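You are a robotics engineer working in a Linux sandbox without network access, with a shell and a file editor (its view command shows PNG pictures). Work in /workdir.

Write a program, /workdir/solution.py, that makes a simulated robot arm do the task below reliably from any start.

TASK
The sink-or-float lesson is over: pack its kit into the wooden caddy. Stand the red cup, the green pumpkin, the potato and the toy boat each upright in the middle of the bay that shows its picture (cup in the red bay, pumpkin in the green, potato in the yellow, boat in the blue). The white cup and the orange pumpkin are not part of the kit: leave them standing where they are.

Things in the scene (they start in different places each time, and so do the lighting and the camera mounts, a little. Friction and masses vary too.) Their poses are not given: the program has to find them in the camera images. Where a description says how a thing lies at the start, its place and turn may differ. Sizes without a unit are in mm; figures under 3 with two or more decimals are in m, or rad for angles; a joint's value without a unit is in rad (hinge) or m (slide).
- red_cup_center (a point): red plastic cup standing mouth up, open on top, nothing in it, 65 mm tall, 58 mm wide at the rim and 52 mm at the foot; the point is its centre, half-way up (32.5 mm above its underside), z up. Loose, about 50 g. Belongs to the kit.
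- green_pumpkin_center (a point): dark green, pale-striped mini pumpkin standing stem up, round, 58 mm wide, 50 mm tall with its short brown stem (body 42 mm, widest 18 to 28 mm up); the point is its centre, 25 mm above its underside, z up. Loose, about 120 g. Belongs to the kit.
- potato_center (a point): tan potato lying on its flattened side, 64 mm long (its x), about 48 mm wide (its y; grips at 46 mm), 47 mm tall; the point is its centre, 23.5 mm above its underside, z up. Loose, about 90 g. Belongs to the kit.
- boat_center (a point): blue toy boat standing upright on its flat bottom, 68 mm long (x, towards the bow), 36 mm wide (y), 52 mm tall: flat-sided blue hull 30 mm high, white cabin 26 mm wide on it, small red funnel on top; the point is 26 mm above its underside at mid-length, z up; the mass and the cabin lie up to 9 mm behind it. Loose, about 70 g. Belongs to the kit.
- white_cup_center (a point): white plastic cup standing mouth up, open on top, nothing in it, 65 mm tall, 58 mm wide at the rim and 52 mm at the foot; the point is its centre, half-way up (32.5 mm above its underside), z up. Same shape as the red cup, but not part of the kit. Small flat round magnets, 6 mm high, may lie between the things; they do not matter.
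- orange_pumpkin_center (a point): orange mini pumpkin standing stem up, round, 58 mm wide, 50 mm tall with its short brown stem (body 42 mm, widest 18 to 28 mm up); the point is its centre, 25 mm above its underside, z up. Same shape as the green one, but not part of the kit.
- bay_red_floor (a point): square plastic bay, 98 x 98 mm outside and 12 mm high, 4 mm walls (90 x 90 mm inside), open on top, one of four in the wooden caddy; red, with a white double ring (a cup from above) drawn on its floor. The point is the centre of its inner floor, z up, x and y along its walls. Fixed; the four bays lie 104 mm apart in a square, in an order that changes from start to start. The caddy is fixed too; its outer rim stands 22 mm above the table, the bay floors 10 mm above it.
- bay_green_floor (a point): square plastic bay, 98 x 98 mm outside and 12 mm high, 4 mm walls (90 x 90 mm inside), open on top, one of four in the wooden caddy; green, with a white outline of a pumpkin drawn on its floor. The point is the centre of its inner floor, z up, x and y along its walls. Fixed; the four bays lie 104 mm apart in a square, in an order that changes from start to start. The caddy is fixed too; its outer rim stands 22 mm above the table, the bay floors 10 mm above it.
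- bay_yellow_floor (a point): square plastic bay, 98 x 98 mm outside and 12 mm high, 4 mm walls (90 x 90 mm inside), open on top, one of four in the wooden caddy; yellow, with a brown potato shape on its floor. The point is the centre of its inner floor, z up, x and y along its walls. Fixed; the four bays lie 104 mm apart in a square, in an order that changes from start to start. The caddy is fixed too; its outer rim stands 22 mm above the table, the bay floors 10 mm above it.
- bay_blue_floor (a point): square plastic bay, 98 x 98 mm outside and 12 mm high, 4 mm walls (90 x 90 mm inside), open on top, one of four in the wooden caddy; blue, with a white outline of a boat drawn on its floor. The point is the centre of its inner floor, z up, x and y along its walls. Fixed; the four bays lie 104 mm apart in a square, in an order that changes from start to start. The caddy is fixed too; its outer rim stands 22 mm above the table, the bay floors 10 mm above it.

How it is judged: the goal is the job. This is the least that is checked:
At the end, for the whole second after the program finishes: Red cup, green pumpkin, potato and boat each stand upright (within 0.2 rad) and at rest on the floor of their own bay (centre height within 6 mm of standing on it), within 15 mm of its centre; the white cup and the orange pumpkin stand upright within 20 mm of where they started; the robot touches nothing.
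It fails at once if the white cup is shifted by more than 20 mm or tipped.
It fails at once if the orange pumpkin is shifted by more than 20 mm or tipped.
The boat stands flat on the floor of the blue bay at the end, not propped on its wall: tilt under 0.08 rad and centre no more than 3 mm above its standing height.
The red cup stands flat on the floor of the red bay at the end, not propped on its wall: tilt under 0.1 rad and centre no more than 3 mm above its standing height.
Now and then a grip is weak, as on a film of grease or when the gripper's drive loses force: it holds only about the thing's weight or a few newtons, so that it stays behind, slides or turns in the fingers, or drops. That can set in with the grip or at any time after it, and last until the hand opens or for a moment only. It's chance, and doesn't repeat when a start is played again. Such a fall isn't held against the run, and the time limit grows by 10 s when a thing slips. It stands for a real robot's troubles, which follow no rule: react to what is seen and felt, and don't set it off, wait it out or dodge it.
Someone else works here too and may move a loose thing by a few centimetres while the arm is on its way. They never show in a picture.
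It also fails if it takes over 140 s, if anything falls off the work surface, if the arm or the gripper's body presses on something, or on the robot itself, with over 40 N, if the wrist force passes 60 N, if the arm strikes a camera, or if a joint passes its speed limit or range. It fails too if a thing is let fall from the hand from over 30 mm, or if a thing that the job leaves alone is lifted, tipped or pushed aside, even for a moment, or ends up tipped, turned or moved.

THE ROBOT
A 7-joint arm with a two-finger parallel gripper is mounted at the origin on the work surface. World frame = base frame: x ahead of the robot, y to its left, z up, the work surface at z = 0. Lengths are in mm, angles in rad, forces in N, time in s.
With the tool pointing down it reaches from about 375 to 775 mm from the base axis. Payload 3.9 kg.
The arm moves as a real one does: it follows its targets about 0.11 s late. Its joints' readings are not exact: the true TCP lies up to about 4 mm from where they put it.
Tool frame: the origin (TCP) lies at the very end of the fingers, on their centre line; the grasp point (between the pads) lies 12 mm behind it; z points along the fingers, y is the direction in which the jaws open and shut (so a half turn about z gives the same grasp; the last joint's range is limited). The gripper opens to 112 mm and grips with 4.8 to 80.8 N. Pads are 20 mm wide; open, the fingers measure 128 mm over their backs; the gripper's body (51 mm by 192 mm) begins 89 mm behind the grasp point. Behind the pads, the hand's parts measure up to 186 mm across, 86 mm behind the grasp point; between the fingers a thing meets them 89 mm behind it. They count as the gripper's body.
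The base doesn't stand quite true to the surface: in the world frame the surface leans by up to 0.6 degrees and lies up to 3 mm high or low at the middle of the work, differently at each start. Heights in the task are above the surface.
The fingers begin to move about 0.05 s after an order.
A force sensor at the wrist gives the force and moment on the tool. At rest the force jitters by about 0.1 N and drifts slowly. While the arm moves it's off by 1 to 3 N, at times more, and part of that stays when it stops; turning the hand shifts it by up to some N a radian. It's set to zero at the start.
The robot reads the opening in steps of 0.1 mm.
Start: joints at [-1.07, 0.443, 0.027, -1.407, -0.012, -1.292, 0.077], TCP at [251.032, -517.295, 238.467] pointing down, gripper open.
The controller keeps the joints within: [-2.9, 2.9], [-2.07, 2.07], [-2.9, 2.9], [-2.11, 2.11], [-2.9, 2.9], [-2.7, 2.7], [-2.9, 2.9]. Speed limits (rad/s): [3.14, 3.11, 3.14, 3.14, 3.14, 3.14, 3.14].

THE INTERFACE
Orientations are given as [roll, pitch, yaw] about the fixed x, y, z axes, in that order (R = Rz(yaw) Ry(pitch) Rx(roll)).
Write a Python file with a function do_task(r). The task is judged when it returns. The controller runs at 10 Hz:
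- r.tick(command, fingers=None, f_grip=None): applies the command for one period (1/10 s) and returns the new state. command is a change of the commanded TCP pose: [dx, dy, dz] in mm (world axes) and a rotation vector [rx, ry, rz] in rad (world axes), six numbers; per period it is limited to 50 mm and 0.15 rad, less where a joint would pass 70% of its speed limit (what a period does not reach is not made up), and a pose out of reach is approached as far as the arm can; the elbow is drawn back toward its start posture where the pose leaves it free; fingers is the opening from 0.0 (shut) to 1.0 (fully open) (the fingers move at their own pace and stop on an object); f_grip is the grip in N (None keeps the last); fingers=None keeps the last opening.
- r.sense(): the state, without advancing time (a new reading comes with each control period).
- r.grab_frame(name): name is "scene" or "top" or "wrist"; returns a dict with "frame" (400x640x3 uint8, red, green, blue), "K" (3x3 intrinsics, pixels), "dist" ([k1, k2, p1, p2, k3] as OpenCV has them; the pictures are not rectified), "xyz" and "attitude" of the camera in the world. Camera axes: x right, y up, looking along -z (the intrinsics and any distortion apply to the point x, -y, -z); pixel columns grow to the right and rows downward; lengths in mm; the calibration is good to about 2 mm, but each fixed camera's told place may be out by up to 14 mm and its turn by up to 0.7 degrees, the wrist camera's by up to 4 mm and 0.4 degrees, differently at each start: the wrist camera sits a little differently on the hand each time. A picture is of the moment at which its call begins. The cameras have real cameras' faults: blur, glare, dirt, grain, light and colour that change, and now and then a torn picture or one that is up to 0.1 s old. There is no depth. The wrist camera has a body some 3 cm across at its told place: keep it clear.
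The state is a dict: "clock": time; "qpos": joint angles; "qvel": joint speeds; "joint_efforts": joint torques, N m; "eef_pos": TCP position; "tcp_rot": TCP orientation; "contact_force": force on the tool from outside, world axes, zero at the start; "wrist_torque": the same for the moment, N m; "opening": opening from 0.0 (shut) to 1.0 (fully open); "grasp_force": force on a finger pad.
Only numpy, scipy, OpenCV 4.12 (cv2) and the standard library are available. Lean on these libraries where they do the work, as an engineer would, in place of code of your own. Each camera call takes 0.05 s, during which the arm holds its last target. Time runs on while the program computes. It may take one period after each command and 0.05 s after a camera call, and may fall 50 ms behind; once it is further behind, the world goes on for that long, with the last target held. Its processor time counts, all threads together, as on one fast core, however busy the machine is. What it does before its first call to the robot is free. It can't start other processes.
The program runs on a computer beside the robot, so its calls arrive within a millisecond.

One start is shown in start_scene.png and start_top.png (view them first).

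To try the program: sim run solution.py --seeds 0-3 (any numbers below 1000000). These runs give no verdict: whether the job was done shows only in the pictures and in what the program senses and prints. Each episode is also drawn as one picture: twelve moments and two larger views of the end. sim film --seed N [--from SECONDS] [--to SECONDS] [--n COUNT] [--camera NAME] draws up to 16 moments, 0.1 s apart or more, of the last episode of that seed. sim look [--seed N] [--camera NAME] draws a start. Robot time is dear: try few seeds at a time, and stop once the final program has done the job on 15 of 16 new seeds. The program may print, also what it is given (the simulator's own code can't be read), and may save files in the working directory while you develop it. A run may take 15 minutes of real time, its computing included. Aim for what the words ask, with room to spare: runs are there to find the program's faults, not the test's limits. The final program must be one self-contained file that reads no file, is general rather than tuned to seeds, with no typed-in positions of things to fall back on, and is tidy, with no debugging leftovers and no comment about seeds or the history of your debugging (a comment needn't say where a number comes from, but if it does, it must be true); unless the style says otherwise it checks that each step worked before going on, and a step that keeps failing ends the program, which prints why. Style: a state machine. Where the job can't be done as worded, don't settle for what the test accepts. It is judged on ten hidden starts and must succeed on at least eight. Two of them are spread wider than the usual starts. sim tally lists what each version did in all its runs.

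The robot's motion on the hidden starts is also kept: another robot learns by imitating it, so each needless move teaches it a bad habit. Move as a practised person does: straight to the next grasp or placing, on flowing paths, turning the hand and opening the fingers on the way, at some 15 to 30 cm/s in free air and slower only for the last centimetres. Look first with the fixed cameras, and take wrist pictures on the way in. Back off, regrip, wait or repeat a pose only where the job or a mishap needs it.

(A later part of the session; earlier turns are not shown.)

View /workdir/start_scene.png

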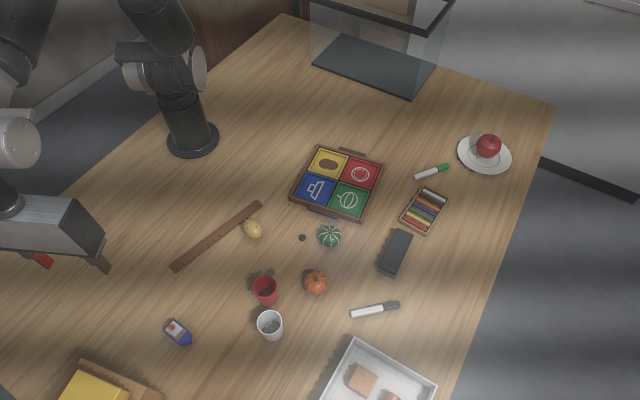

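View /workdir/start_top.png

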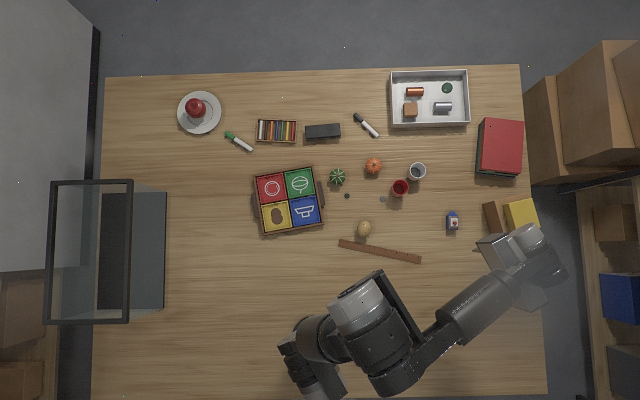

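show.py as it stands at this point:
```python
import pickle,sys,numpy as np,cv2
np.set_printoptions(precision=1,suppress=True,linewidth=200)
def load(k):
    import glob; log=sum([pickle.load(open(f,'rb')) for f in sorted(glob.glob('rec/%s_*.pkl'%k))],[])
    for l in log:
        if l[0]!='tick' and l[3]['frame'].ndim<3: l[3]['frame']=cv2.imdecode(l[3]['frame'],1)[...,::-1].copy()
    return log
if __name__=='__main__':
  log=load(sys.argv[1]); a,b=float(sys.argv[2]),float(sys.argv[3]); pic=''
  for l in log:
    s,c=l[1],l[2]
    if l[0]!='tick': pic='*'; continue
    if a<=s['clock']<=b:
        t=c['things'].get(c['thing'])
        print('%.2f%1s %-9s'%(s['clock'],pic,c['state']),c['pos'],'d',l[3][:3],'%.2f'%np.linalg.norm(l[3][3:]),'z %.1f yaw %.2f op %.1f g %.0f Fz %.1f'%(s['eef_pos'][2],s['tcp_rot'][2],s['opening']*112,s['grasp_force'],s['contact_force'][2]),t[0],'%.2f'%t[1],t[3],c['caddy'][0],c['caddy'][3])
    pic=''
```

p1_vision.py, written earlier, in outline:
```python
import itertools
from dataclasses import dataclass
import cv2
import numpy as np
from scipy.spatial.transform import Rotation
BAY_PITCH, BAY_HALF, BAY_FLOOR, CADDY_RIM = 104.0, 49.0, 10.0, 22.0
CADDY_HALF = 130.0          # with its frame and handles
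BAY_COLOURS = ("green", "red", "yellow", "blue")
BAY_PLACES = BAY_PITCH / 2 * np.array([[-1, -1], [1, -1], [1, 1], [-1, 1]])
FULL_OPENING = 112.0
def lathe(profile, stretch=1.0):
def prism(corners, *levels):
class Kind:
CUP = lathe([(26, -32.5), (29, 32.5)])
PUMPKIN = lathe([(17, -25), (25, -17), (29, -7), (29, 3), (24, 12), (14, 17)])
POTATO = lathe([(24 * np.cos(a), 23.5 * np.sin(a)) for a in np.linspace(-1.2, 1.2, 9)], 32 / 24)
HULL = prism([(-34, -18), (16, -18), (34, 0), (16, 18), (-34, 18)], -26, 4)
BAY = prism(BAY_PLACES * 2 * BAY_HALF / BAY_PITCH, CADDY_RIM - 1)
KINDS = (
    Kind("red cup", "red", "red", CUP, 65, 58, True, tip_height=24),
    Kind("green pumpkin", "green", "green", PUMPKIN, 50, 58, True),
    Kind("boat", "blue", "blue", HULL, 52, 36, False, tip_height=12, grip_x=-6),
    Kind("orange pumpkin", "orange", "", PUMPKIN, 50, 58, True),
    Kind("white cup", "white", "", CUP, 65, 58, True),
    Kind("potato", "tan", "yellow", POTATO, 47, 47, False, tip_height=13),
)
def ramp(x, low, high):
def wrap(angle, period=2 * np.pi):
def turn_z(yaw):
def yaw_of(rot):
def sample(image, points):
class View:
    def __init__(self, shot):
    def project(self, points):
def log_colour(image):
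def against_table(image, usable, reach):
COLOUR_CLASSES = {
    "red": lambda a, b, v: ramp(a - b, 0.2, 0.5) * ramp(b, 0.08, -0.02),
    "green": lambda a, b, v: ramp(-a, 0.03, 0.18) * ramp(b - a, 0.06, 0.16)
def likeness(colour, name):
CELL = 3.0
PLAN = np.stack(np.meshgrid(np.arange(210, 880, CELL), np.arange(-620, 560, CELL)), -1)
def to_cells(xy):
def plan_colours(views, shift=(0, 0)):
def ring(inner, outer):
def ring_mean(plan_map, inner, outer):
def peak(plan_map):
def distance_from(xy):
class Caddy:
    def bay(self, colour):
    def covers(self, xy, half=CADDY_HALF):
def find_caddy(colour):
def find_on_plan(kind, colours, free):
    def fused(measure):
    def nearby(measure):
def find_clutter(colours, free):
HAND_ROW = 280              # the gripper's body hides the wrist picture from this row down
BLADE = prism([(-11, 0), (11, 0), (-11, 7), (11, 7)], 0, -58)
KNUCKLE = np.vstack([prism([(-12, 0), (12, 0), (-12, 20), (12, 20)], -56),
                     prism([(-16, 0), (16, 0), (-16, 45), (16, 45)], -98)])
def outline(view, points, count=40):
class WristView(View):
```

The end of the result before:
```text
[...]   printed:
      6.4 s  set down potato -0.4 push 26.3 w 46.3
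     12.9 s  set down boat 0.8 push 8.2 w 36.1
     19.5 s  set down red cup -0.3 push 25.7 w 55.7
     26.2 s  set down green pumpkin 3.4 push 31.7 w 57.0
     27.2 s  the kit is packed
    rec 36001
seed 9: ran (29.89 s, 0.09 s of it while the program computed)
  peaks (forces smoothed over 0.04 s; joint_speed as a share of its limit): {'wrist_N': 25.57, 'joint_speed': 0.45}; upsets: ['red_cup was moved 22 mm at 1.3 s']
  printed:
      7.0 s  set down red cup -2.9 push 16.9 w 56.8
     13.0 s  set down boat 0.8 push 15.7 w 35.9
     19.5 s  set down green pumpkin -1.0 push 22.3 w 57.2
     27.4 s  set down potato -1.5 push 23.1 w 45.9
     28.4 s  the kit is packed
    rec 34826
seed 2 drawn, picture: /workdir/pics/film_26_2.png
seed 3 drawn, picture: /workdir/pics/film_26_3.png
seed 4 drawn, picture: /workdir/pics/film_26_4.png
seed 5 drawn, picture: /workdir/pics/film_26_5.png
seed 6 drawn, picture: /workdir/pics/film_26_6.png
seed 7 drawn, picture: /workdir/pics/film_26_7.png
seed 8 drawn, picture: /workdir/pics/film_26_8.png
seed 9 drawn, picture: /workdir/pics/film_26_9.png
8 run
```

```bash
cd /workdir; python3 show.py 33514 19.5 23.5; cat > fin.py <<'E'
from show import *
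ims=[]
for k in sys.argv[1:]:
    log=load(k); im=[l for l in log if l[0]=='wrist'][-1][3]['frame'][:300,60:540].copy(); cv2.putText(im,k,(5,20),0,.6,(255,255,0),2); ims.append(im)
while len(ims)%3: ims.append(ims[0]*0)
cv2.imwrite('m.png',np.vstack([np.hstack(ims[i:i+3]) for i in range(0,len(ims),3)])[...,::-1])
E
cat > seq.py <<'E'
from show import *
log=load(sys.argv[1]); a,b=float(sys.argv[2]),float(sys.argv[3])
L=[l for l in log if l[0]=='wrist' and a<=l[1]['clock']<=b]
if len(L)>20: L=[L[int(i)] for i in np.linspace(0,len(L)-1,20)]
ims=[]
for l in L:
    im=cv2.resize(l[3]['frame'][90:310,160:430],None,fx=1.4,fy=1.4); cv2.putText(im,'%.2f %s'%(l[1]['clock'],l[2]['state']),(5,20),0,.6,(255,255,0),2); ims.append(im)
while len(ims)%4: ims.append(ims[0]*0)
cv2.imwrite('m0.png',np.vstack([np.hstack(ims[i:i+4]) for i in range(0,len(ims),4)])[...,::-1])
E
python3 fin.py 33081 33514 33569 33013 33355 36691 30746 36001 34826; python3 seq.py 33514 19.5 27
```

View /workdir/m.png

View /workdir/m0.png

```text
19.59* approach  [514.2 -82.5 128. ] d [-13.6 -19.4  -0. ] 0.10 z 127.7 yaw -0.24 op 62.0 g 0 Fz -0.6 [ 445.2 -186.9] 0.41 0 [622.8 122.8] 5
19.74* approach  [ 500.7 -101.9  128. ] d [-13.6 -19.4  -0. ] 0.10 z 127.8 yaw -0.14 op 62.0 g 0 Fz 0.0 [ 445.2 -186.9] 0.41 0 [622.8 122.8] 5
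19.89* approach  [ 487.1 -121.3  128. ] d [-13.6 -19.4  -0. ] 0.10 z 127.8 yaw -0.03 op 62.0 g 0 Fz -0.0 [ 445.2 -186.9] 0.41 0 [622.8 122.8] 5
20.04* approach  [ 473.6 -140.8  118.1] d [-13.6 -19.4  -9.9] 0.10 z 126.5 yaw 0.07 op 62.0 g 0 Fz 1.6 [ 445.2 -186.9] 0.41 0 [622.8 122.8] 5
20.19* approach  [ 461.  -158.7  107.8] d [-12.5 -18.  -10.3] 0.09 z 117.1 yaw 0.17 op 62.0 g 0 Fz 0.8 [ 445.2 -186.9] 0.41 0 [622.8 122.8] 5
20.34* approach  [ 451.3 -172.6   96.7] d [ -9.7 -13.9 -11.1] 0.07 z 108.5 yaw 0.26 op 62.0 g 0 Fz 0.2 [ 445.2 -186.9] 0.41 0 [622.8 122.8] 5
20.49* approach  [ 445.  -184.5   85.7] d [ -6.3 -11.9 -11. ] 0.05 z 99.5 yaw 0.33 op 62.0 g 0 Fz 0.7 [ 445.4 -191.6] 0.42 1 [622.8 122.8] 5
20.64* approach  [ 441.4 -192.    69.3] d [ -3.6  -7.5 -16.4] 0.03 z 87.8 yaw 0.38 op 62.0 g 0 Fz 1.1 [ 446.  -191.6] 0.40 2 [622.8 122.8] 5
20.74  approach  [ 440.5 -193.9   50.1] d [ -0.9  -1.9 -19.2] 0.01 z 74.0 yaw 0.40 op 62.0 g 0 Fz 1.2 [ 446.  -191.6] 0.40 2 [622.8 122.8] 5
20.89* approach  [ 441.3 -193.8   32.1] d [  0.8   0.1 -18. ] 0.00 z 51.4 yaw 0.40 op 62.0 g 0 Fz 0.4 [ 446.8 -191.5] 0.40 3 [622.8 122.8] 5
20.99  approach  [ 441.3 -193.8   19. ] d [  0.    0.  -13.2] 0.00 z 36.7 yaw 0.40 op 62.0 g 0 Fz -0.1 [ 446.8 -191.5] 0.40 3 [622.8 122.8] 5
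21.09  approach  [ 441.3 -193.8   13. ] d [ 0.  0. -6.] 0.00 z 23.2 yaw 0.40 op 62.0 g 0 Fz -0.5 [ 446.8 -191.5] 0.40 3 [622.8 122.8] 5
21.19  grip      [ 441.3 -193.8   13. ] d [0 0 0] 0.00 z 15.8 yaw 0.40 op 59.3 g 0 Fz -0.7 [ 446.8 -191.5] 0.40 3 [622.8 122.8] 5
21.29  grip      [ 441.3 -193.8   13. ] d [0 0 0] 0.00 z 14.3 yaw 0.40 op 48.5 g 0 Fz 0.1 [ 446.8 -191.5] 0.40 3 [622.8 122.8] 5
21.39  grip      [ 441.3 -193.8   13. ] d [0 0 0] 0.00 z 14.1 yaw 0.40 op 36.1 g 0 Fz 0.2 [ 446.8 -191.5] 0.40 3 [622.8 122.8] 5
21.49  grip      [ 441.3 -193.8   13. ] d [0 0 0] 0.00 z 14.1 yaw 0.40 op 35.9 g 14 Fz 6.9 [ 446.8 -191.5] 0.40 3 [622.8 122.8] 5
21.59  carry     [ 441.3 -193.8   23. ] d [ 0.  0. 10.] 0.00 z 14.3 yaw 0.40 op 35.9 g 10 Fz -0.4 [ 446.8 -191.5] 0.40 3 [622.8 122.8] 5
21.74* carry     [ 441.3 -193.8   40.7] d [ 0.   0.  17.7] 0.00 z 21.9 yaw 0.40 op 35.9 g 2 Fz -1.3 [ 446.8 -191.5] 0.40 3 [622.8 122.8] 5
21.84  carry     [ 444.5 -186.    52.4] d [ 3.2  7.8 11.7] 0.02 z 36.6 yaw 0.40 op 26.0 g 2 Fz -0.2 [ 446.8 -191.5] 0.40 3 [622.8 122.8] 5
21.94  look_again [ 444.5 -186.    74.1] d [ 0.   0.  21.7] 0.00 z 51.6 yaw 0.39 op 21.7 g 0 Fz -0.5 [ 439.7 -192.4] 0.40 3 [622.8 122.8] 5
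22.04  look_again [ 444.5 -186.    97.2] d [ 0.   0.  23.1] 0.00 z 71.5 yaw 0.38 op 32.8 g 0 Fz 0.3 [ 439.7 -192.4] 0.40 3 [622.8 122.8] 5
22.14  look_again [ 444.5 -186.   114.2] d [ 0.   0.  17.1] 0.00 z 93.8 yaw 0.38 op 45.1 g 0 Fz 2.0 [ 439.7 -192.4] 0.40 3 [622.8 122.8] 5
22.24  look_again [ 444.5 -186.   125.3] d [ 0.   0.  11.1] 0.00 z 111.6 yaw 0.38 op 57.4 g 0 Fz 0.2 [ 439.7 -192.4] 0.40 3 [622.8 122.8] 5
22.34  look_again [ 444.5 -186.   130. ] d [0.  0.  4.7] 0.00 z 122.9 yaw 0.38 op 61.5 g 0 Fz 0.9 [ 439.7 -192.4] 0.40 3 [622.8 122.8] 5
22.44  look_again [ 444.5 -186.   130. ] d [0 0 0] 0.00 z 128.4 yaw 0.38 op 62.0 g 0 Fz 0.5 [ 439.7 -192.4] 0.40 3 [622.8 122.8] 5
22.59* look_again [ 444.5 -186.   130. ] d [0 0 0] 0.00 z 129.7 yaw 0.38 op 62.0 g 0 Fz -0.2 [ 439.7 -192.4] 0.40 0 [622.8 122.8] 5
22.74* approach  [ 441.7 -191.9  120. ] d [ -2.8  -5.8 -10. ] 0.03 z 130.0 yaw 0.39 op 62.0 g 0 Fz 0.1 [ 446.8 -190.3] 0.41 1 [622.8 122.8] 5
22.89* approach  [ 441.3 -192.7  100.8] d [ -0.4  -0.9 -19.2] 0.00 z 122.7 yaw 0.41 op 62.0 g 0 Fz 2.2 [ 446.8 -190.3] 0.41 2 [622.8 122.8] 5
22.99  approach  [ 441.3 -192.7   81.6] d [ -0.   -0.  -19.2] 0.00 z 105.8 yaw 0.42 op 62.0 g 0 Fz -0.1 [ 446.8 -190.3] 0.41 2 [622.8 122.8] 5
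23.14* approach  [ 441.6 -192.6   62.4] d [  0.3   0.1 -19.2] 0.00 z 82.3 yaw 0.41 op 62.0 g 0 Fz 1.7 [ 447.1 -190.2] 0.42 3 [622.8 122.8] 5
23.24  approach  [ 441.6 -192.6   43.2] d [  0.    0.  -19.2] 0.00 z 66.2 yaw 0.41 op 62.0 g 0 Fz 0.1 [ 447.1 -190.2] 0.42 3 [622.8 122.8] 5
23.39* approach  [ 441.7 -192.7   26.8] d [  0.1  -0.1 -16.4] 0.00 z 43.6 yaw 0.42 op 62.0 g 0 Fz 0.6 [ 447.2 -190.2] 0.42 4 [622.8 122.8] 5
23.49  approach  [ 441.7 -192.7   15.7] d [  0.   -0.  -11.1] 0.00 z 30.4 yaw 0.42 op 62.0 g 0 Fz 0.2 [ 447.2 -190.2] 0.42 4 [622.8 122.8] 5
```

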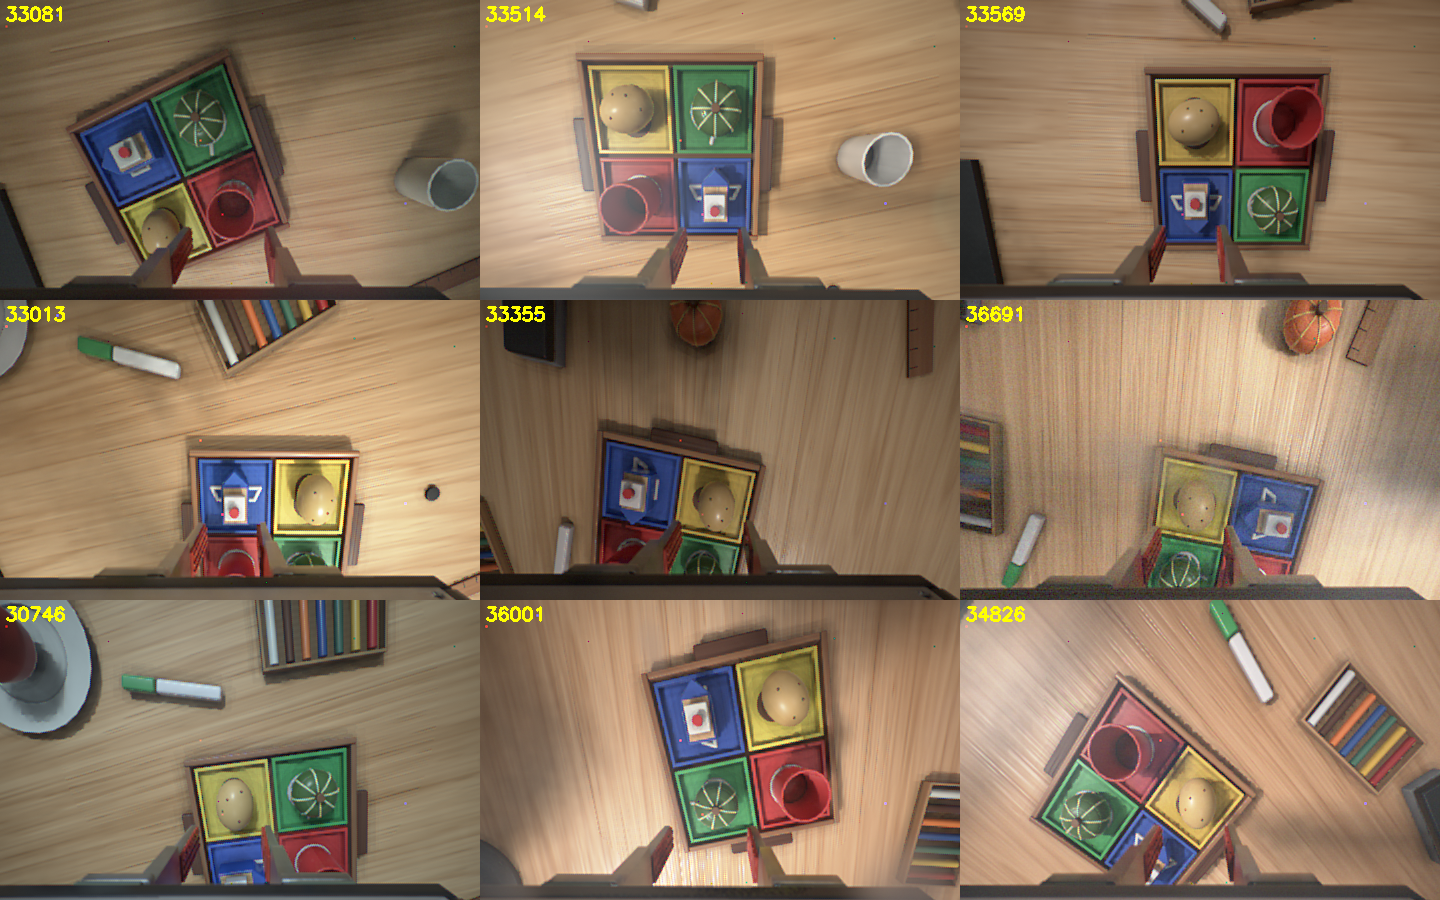

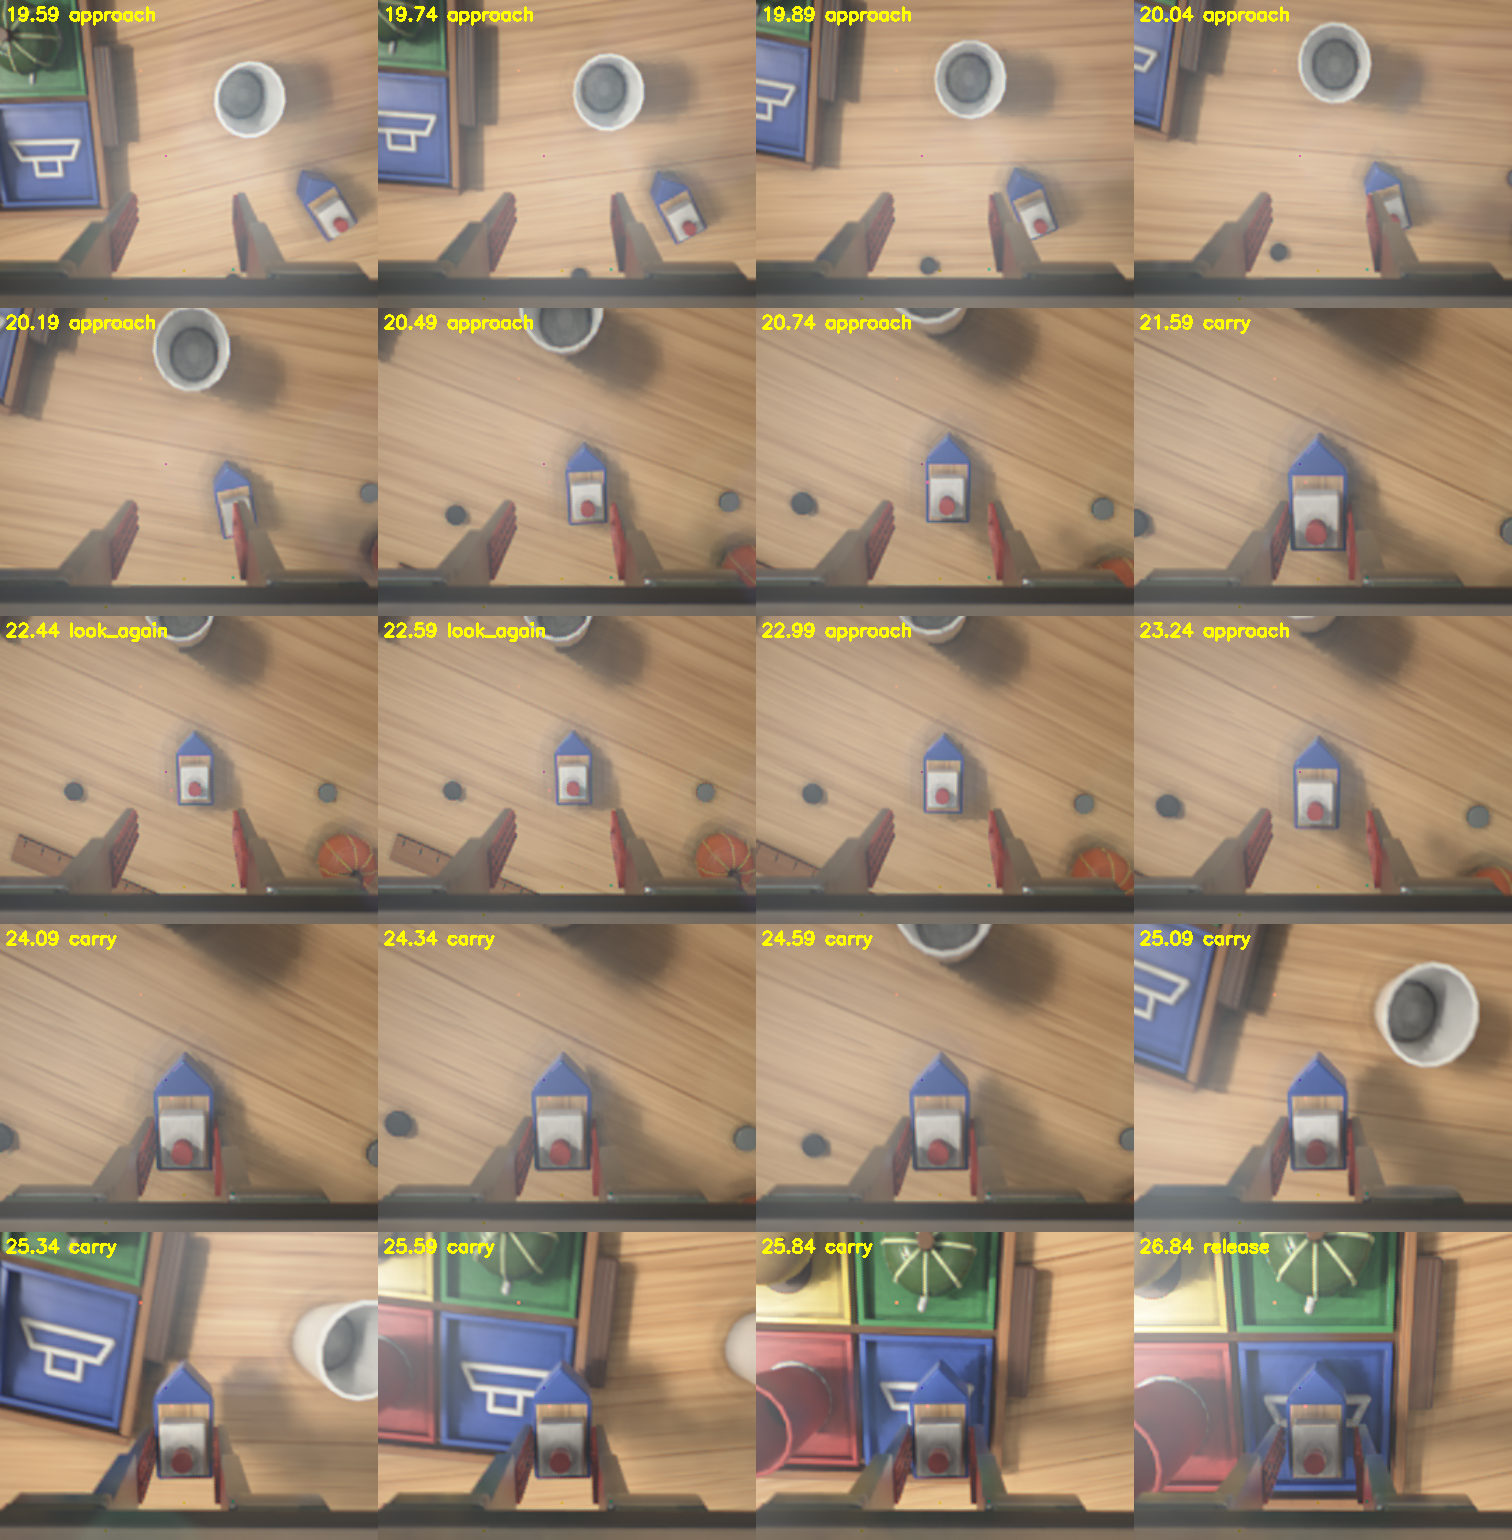

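```bash
cd /workdir; cat > t11.py <<'E'
from show import *
from p1_vision import *
KEYS='33081 33514 33569 33013 33355 36691 30746 36001 34826'.split()
KN={k.name:k for k in KINDS}
def wv(l):
    s=l[1]; return WristView(l[3],s['eef_pos'],Rotation.from_euler('xyz',s['tcp_rot']).as_matrix(),s['opening']*112)
if __name__=='__main__':
  for k in KEYS:
    log=load(k); prev=None; out=[]
    for l in log:
        if l[0]=='tick' and l[2]['state']=='carry':
            if prev!=l[2]['thing']: out.append([l[2]['thing']]); prev=l[2]['thing']
            out[-1].append((l[1]['grasp_force'],l[1]['opening']*112))
    print(k,*['%s g %.0f-%.0f w %.1f-%.1f |'%(o[0],*np.percentile(np.array(o[1:]),[0,100],axis=0).T.ravel()) for o in out])
    prev=None
    for l in log:
        if l[0]=='wrist' and l[2]['state']=='carry':
            c=l[2]; kind=KN[c['thing']]; v=wv(l); s=l[1]; R=Rotation.from_euler('xyz',s['tcp_rot']).as_matrix()
            if prev!=kind: print('\n   ',kind.name,c['held'],end=' '); prev=kind; n=0; dy=c['things'][kind.name][1]-yaw_of(R)
            n+=1
            if n>4 and n%2: continue
            cen=s['eef_pos']+R@c['held']
            sh,t,q=v.fit([(kind.colour,cen+kind.shape@turn_z(dy+yaw_of(R)).T)],cen,SLIDE)
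            print('(%.1f %.1f q%.1f)'%(*(R.T@sh)[:2],q),end='')
    print()
E
python3 t11.py
python3 - <<'E'
import sys; sys.path.insert(0,'/workdir')
from t11 import *
ims=[]
for k in KEYS:
    l=[l for l in load(k) if l[0]=='wrist'][-1]; v=wv(l); c=l[2]
    for n in ('red cup','boat'):
        p=v.project(np.append(c['things'][n][0],40)).astype(int)
        im=cv2.getRectSubPix(v.image,(100,100),(float(p[0]),float(p[1]))); ims.append(cv2.resize(im,None,fx=2.6,fy=2.6,interpolation=cv2.INTER_CUBIC))
cv2.imwrite('m.png',np.vstack([np.hstack(ims[i:i+6]) for i in range(0,18,6)])[...,::-1])
E
```

View /workdir/m.png

```text
33081 boat g 20-20 w 35.9-35.9 | potato g 20-20 w 46.3-46.3 | green pumpkin g 20-20 w 57.2-57.2 | red cup g 20-20 w 55.2-55.2 |

    boat [ -6.   0. -14.] (-3.1 -1.7 q0.6)(-2.4 -0.9 q0.6)(-3.4 -2.2 q0.6)(-2.5 -1.4 q0.6)(-1.7 -0.7 q0.5)(-2.3 -1.2 q0.5)(-2.2 -0.1 q0.6)(-3.8 -2.2 q0.6)(-2.7 -2.3 q0.6)(-0.8 -2.1 q0.1)
    potato [  0.   -0.  -10.5] (2.3 -1.9 q0.8)(1.1 -2.5 q0.7)(0.7 -1.9 q1.0)(1.3 -3.0 q0.9)(1.5 -1.6 q0.7)(-1.7 -2.5 q0.6)
    green pumpkin [  0.  -0. -11.] (0.2 -2.7 q0.9)(0.4 -2.8 q1.0)(0.3 -2.5 q1.0)(-0.0 -2.5 q1.0)(-0.5 -2.4 q0.9)(0.4 -3.1 q0.8)(2.0 -2.9 q0.5)
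    red cup [ 0.  -0.  -6.6] (-4.6 1.7 q0.1)(-3.8 -1.0 q0.2)(-3.0 0.3 q0.2)(-10.1 1.8 q0.3)(-3.3 -1.0 q0.2)(-1.9 -2.6 q0.3)(-0.1 -0.6 q0.2)(-0.3 0.3 q0.1)
33514 green pumpkin g 14-14 w 57.3-57.3 | red cup g 4-10 w 55.4-57.6 | potato g 14-14 w 46.1-46.1 | boat g 2-14 w 26.0-35.9 |

    green pumpkin [  0.   0. -11.] (4.8 -0.3 q0.5)(0.9 1.4 q0.5)(0.1 1.6 q0.5)(1.9 1.4 q0.5)(-0.7 -5.2 q0.3)(4.1 5.3 q0.5)
    red cup [ 0.  -0.  -6.6] (-1.4 4.2 q0.2)(-1.2 4.7 q0.2)(-1.3 4.7 q0.1)(-0.2 3.4 q0.1)(1.4 -1.3 q0.1)(5.4 3.0 q0.3)
    potato [ -0.   -0.  -10.5] (0.4 1.9 q0.7)(0.3 2.1 q0.5)(0.9 2.5 q0.6)(-2.9 4.8 q0.5)(2.5 2.0 q0.6)(1.4 1.3 q0.5)
    boat [  6.   0. -13.] (1.5 0.2 q0.7)(-1.0 0.0 q0.7)(-1.4 -0.2 q0.7)(-0.9 -0.1 q0.7)(0.3 0.0 q0.7)(2.1 -0.6 q0.5)(6.0 1.8 q0.4)
33569 red cup g 14-14 w 55.4-55.4 | green pumpkin g 14-14 w 57.4-57.4 | potato g 14-14 w 46.9-46.9 | boat g 14-14 w 35.9-35.9 |

    red cup [ 0.   0.  -7.7] (-1.1 2.9 q0.2)(-1.1 2.8 q0.2)(-1.7 2.6 q0.3)(-0.5 1.6 q0.4)(-1.8 3.0 q0.2)(7.8 -3.0 q0.2)(5.9 1.4 q0.5)
    green pumpkin [ -0.  -0. -11.] (-0.7 0.7 q1.0)(-0.9 0.7 q1.0)(-1.1 0.1 q1.0)(-1.3 0.1 q0.6)(1.2 -4.5 q0.2)
    potato [  0.   -0.  -10.5] (-0.2 1.2 q1.0)(-1.1 1.6 q1.0)(-1.5 0.8 q0.8)(0.3 0.8 q0.8)(-0.5 0.9 q0.6)(-3.0 -0.3 q0.5)
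    boat [ -6.   0. -13.] (-2.0 2.6 q0.6)(-2.3 1.3 q0.5)(-1.1 1.9 q0.5)(-1.3 1.9 q0.6)(3.1 0.9 q0.8)(4.9 0.8 q0.4)
33013 green pumpkin g 14-14 w 57.3-57.3 | potato g 14-14 w 45.9-45.9 | red cup g 14-14 w 56.0-56.0 | boat g 14-14 w 36.0-36.0 |

    green pumpkin [ -0.  -0. -11.] (-0.9 0.5 q1.0)(-0.9 0.5 q1.0)(13.4 5.8 q0.7)(-0.6 0.7 q1.0)(-1.2 0.5 q1.0)(-0.4 1.1 q1.0)(-1.1 8.7 q0.6)
    potato [  0.   -0.  -10.5] (0.9 0.6 q0.9)(0.7 0.9 q1.0)(0.1 1.1 q1.0)(0.2 0.4 q0.9)(0.6 -1.4 q0.5)
    red cup [ 0.  -0.  -7.2] (-2.5 3.4 q0.1)(-5.0 3.0 q0.1)(-2.9 4.5 q0.1)(0.8 7.2 q0.5)(-4.7 5.0 q0.1)(5.1 -0.1 q0.5)(1.1 1.8 q0.1)
    boat [  6.   -0.  -12.4] (1.1 -0.3 q0.8)(1.1 -1.0 q0.8)(1.3 -1.2 q0.8)(0.8 -1.3 q0.9)(3.3 -6.1 q0.5)(3.2 0.5 q0.4)
33355 red cup g 14-14 w 56.4-56.4 | green pumpkin g 14-14 w 57.0-57.0 | boat g 14-14 w 35.9-35.9 | potato g 14-14 w 45.9-45.9 |

    red cup [ 0.  -0.  -7.5] (-2.4 4.7 q0.2)(-3.7 4.2 q0.2)(-2.9 5.6 q0.1)(-2.9 4.9 q0.2)(-6.3 1.1 q0.1)(-4.5 5.1 q0.2)(-0.8 3.8 q0.5)(0.0 0.0 q0.0)
    green pumpkin [  0.  -0. -11.] (0.1 2.0 q1.0)(0.2 1.7 q1.0)(0.1 2.1 q1.0)(0.3 1.8 q1.0)(-0.4 1.6 q1.0)(0.1 1.7 q1.0)(-1.4 3.9 q0.2)
    boat [  6.   -0.  -12.8] (-1.2 1.7 q0.3)(-1.6 2.2 q0.4)(-1.7 2.1 q0.4)(-1.8 2.0 q0.4)(-0.7 1.4 q0.3)(-0.8 0.1 q0.2)
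    potato [  0.   -0.  -10.5] (0.4 2.0 q0.9)(-0.4 2.8 q0.8)(-0.1 2.7 q0.8)(-0.1 2.3 q0.8)(-0.3 3.1 q0.8)(-0.3 2.7 q0.9)(-0.4 3.3 q0.6)(1.2 1.9 q0.5)
36691 boat g 14-14 w 35.9-35.9 | red cup g 14-14 w 56.2-56.2 | green pumpkin g 14-14 w 57.4-57.4 | potato g 14-14 w 45.9-45.9 |

    boat [  6.   0. -14.] (-0.1 -0.3 q0.7)(-0.6 -0.4 q0.6)(-0.2 -0.1 q0.6)(-0.6 -0.4 q0.7)(2.8 0.1 q0.6)(-0.4 -0.3 q0.7)(5.2 0.0 q0.4)
    red cup [ 0.  -0.  -7.7] (-3.5 2.8 q0.2)(-4.5 3.1 q0.3)(-4.6 2.6 q0.2)(-4.0 3.5 q0.2)(-2.3 -2.1 q0.4)(5.9 -2.4 q0.4)(7.9 -3.5 q0.1)
    green pumpkin [  0.   -0.  -10.5] (-0.8 0.4 q0.8)(-0.5 0.7 q1.0)(-0.4 0.8 q1.0)(-0.6 0.5 q0.9)(1.5 0.7 q0.5)
    potato [ -0.    0.  -10.5] (0.0 2.4 q0.9)(-0.7 2.5 q0.7)(0.2 1.2 q0.8)(-0.1 2.0 q0.9)(-1.9 3.4 q0.8)(-1.7 3.2 q0.7)(1.7 1.6 q0.7)(-1.8 0.1 q0.6)
30746 red cup g 14-14 w 56.5-56.5 | green pumpkin g 14-14 w 57.3-57.3 | boat g 14-14 w 35.9-35.9 | potato g 14-14 w 45.9-45.9 |

    red cup [ 0.   0.  -6.6] (-1.3 -0.0 q0.6)(-1.5 -0.0 q0.5)(-0.4 -0.0 q0.6)(-0.7 0.2 q0.6)(-1.4 -0.1 q0.6)(-0.9 -0.3 q0.5)(-1.6 -0.2 q0.6)(7.6 3.6 q0.2)
    green pumpkin [  0.  -0. -11.] (0.5 -0.7 q1.0)(0.5 -0.4 q1.0)(0.5 -0.5 q1.0)(0.6 -0.8 q1.0)(0.4 -0.1 q0.8)(-1.1 2.7 q0.7)
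    boat [ -6.    0.  -12.1] (2.4 -0.7 q0.9)(2.5 -0.5 q0.9)(3.0 -0.6 q1.0)(3.0 -0.5 q1.0)(2.2 0.3 q0.8)(3.6 -0.5 q0.3)
    potato [ -0.   -0.  -10.5] (0.2 -0.2 q1.0)(0.4 -1.1 q1.0)(0.0 -0.5 q0.9)(-0.8 -0.0 q0.6)(0.4 -1.0 q0.7)
36001 potato g 14-14 w 46.3-46.3 | boat g 14-14 w 36.1-36.1 | red cup g 14-14 w 55.7-55.7 | green pumpkin g 11-14 w 57.0-57.2 |

    potato [  0.   -0.  -10.5] (1.2 -0.3 q1.0)(1.0 -0.3 q1.0)(0.7 0.2 q1.0)(0.4 0.7 q1.0)(0.8 0.8 q0.9)(1.7 0.0 q0.8)(0.5 1.2 q0.7)(-0.0 -1.8 q0.5)
    boat [  6.  -0. -14.] (0.8 -1.4 q0.5)(0.9 -1.2 q0.6)(1.2 -1.1 q0.6)(1.3 -0.8 q0.6)(6.3 -0.0 q0.3)(7.6 -1.7 q0.2)
    red cup [ 0.   0.  -6.5] (-1.4 1.8 q0.1)(-1.4 2.6 q0.1)(0.5 0.5 q0.2)(-0.0 -0.3 q0.2)(-1.8 2.5 q0.1)(-1.0 1.5 q0.1)
    green pumpkin [ -0.   0. -11.] (-0.3 -0.8 q1.0)(-0.5 -0.8 q1.0)(-0.5 -0.8 q1.0)(-0.6 -0.7 q1.0)(-0.7 -0.7 q1.0)(1.0 -1.5 q1.0)(2.0 -1.1 q0.5)
34826 red cup g 14-14 w 56.8-56.8 | boat g 14-14 w 35.9-35.9 | green pumpkin g 14-14 w 57.2-57.2 | potato g 14-14 w 45.9-45.9 |

    red cup [ 0.   0.  -8.5] (-4.9 5.3 q0.1)(-3.3 4.5 q0.1)(-4.7 5.5 q0.1)(-4.9 5.5 q0.1)(-5.3 5.7 q0.1)(-5.2 5.6 q0.1)(-5.2 5.8 q0.1)(-5.4 5.6 q0.2)(0.3 3.1 q0.2)
    boat [  6.   -0.  -12.7] (-3.1 0.1 q0.7)(-1.6 0.4 q0.7)(3.7 11.3 q0.7)(-2.8 0.4 q0.7)(-1.5 1.1 q0.7)
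    green pumpkin [  0.  -0. -11.] (-0.2 2.2 q0.9)(-0.3 1.9 q1.0)(-0.5 1.8 q0.8)(-0.2 2.0 q0.7)(-0.9 2.1 q0.9)(0.1 2.1 q0.5)(2.9 1.7 q0.6)
    potato [  0.   -0.  -10.4] (0.7 2.2 q0.8)(0.5 0.5 q0.9)(0.9 1.0 q0.9)(0.7 1.4 q1.0)(-4.2 4.1 q0.4)(0.8 1.7 q1.0)(1.6 1.1 q0.9)(0.9 2.1 q0.8)
```

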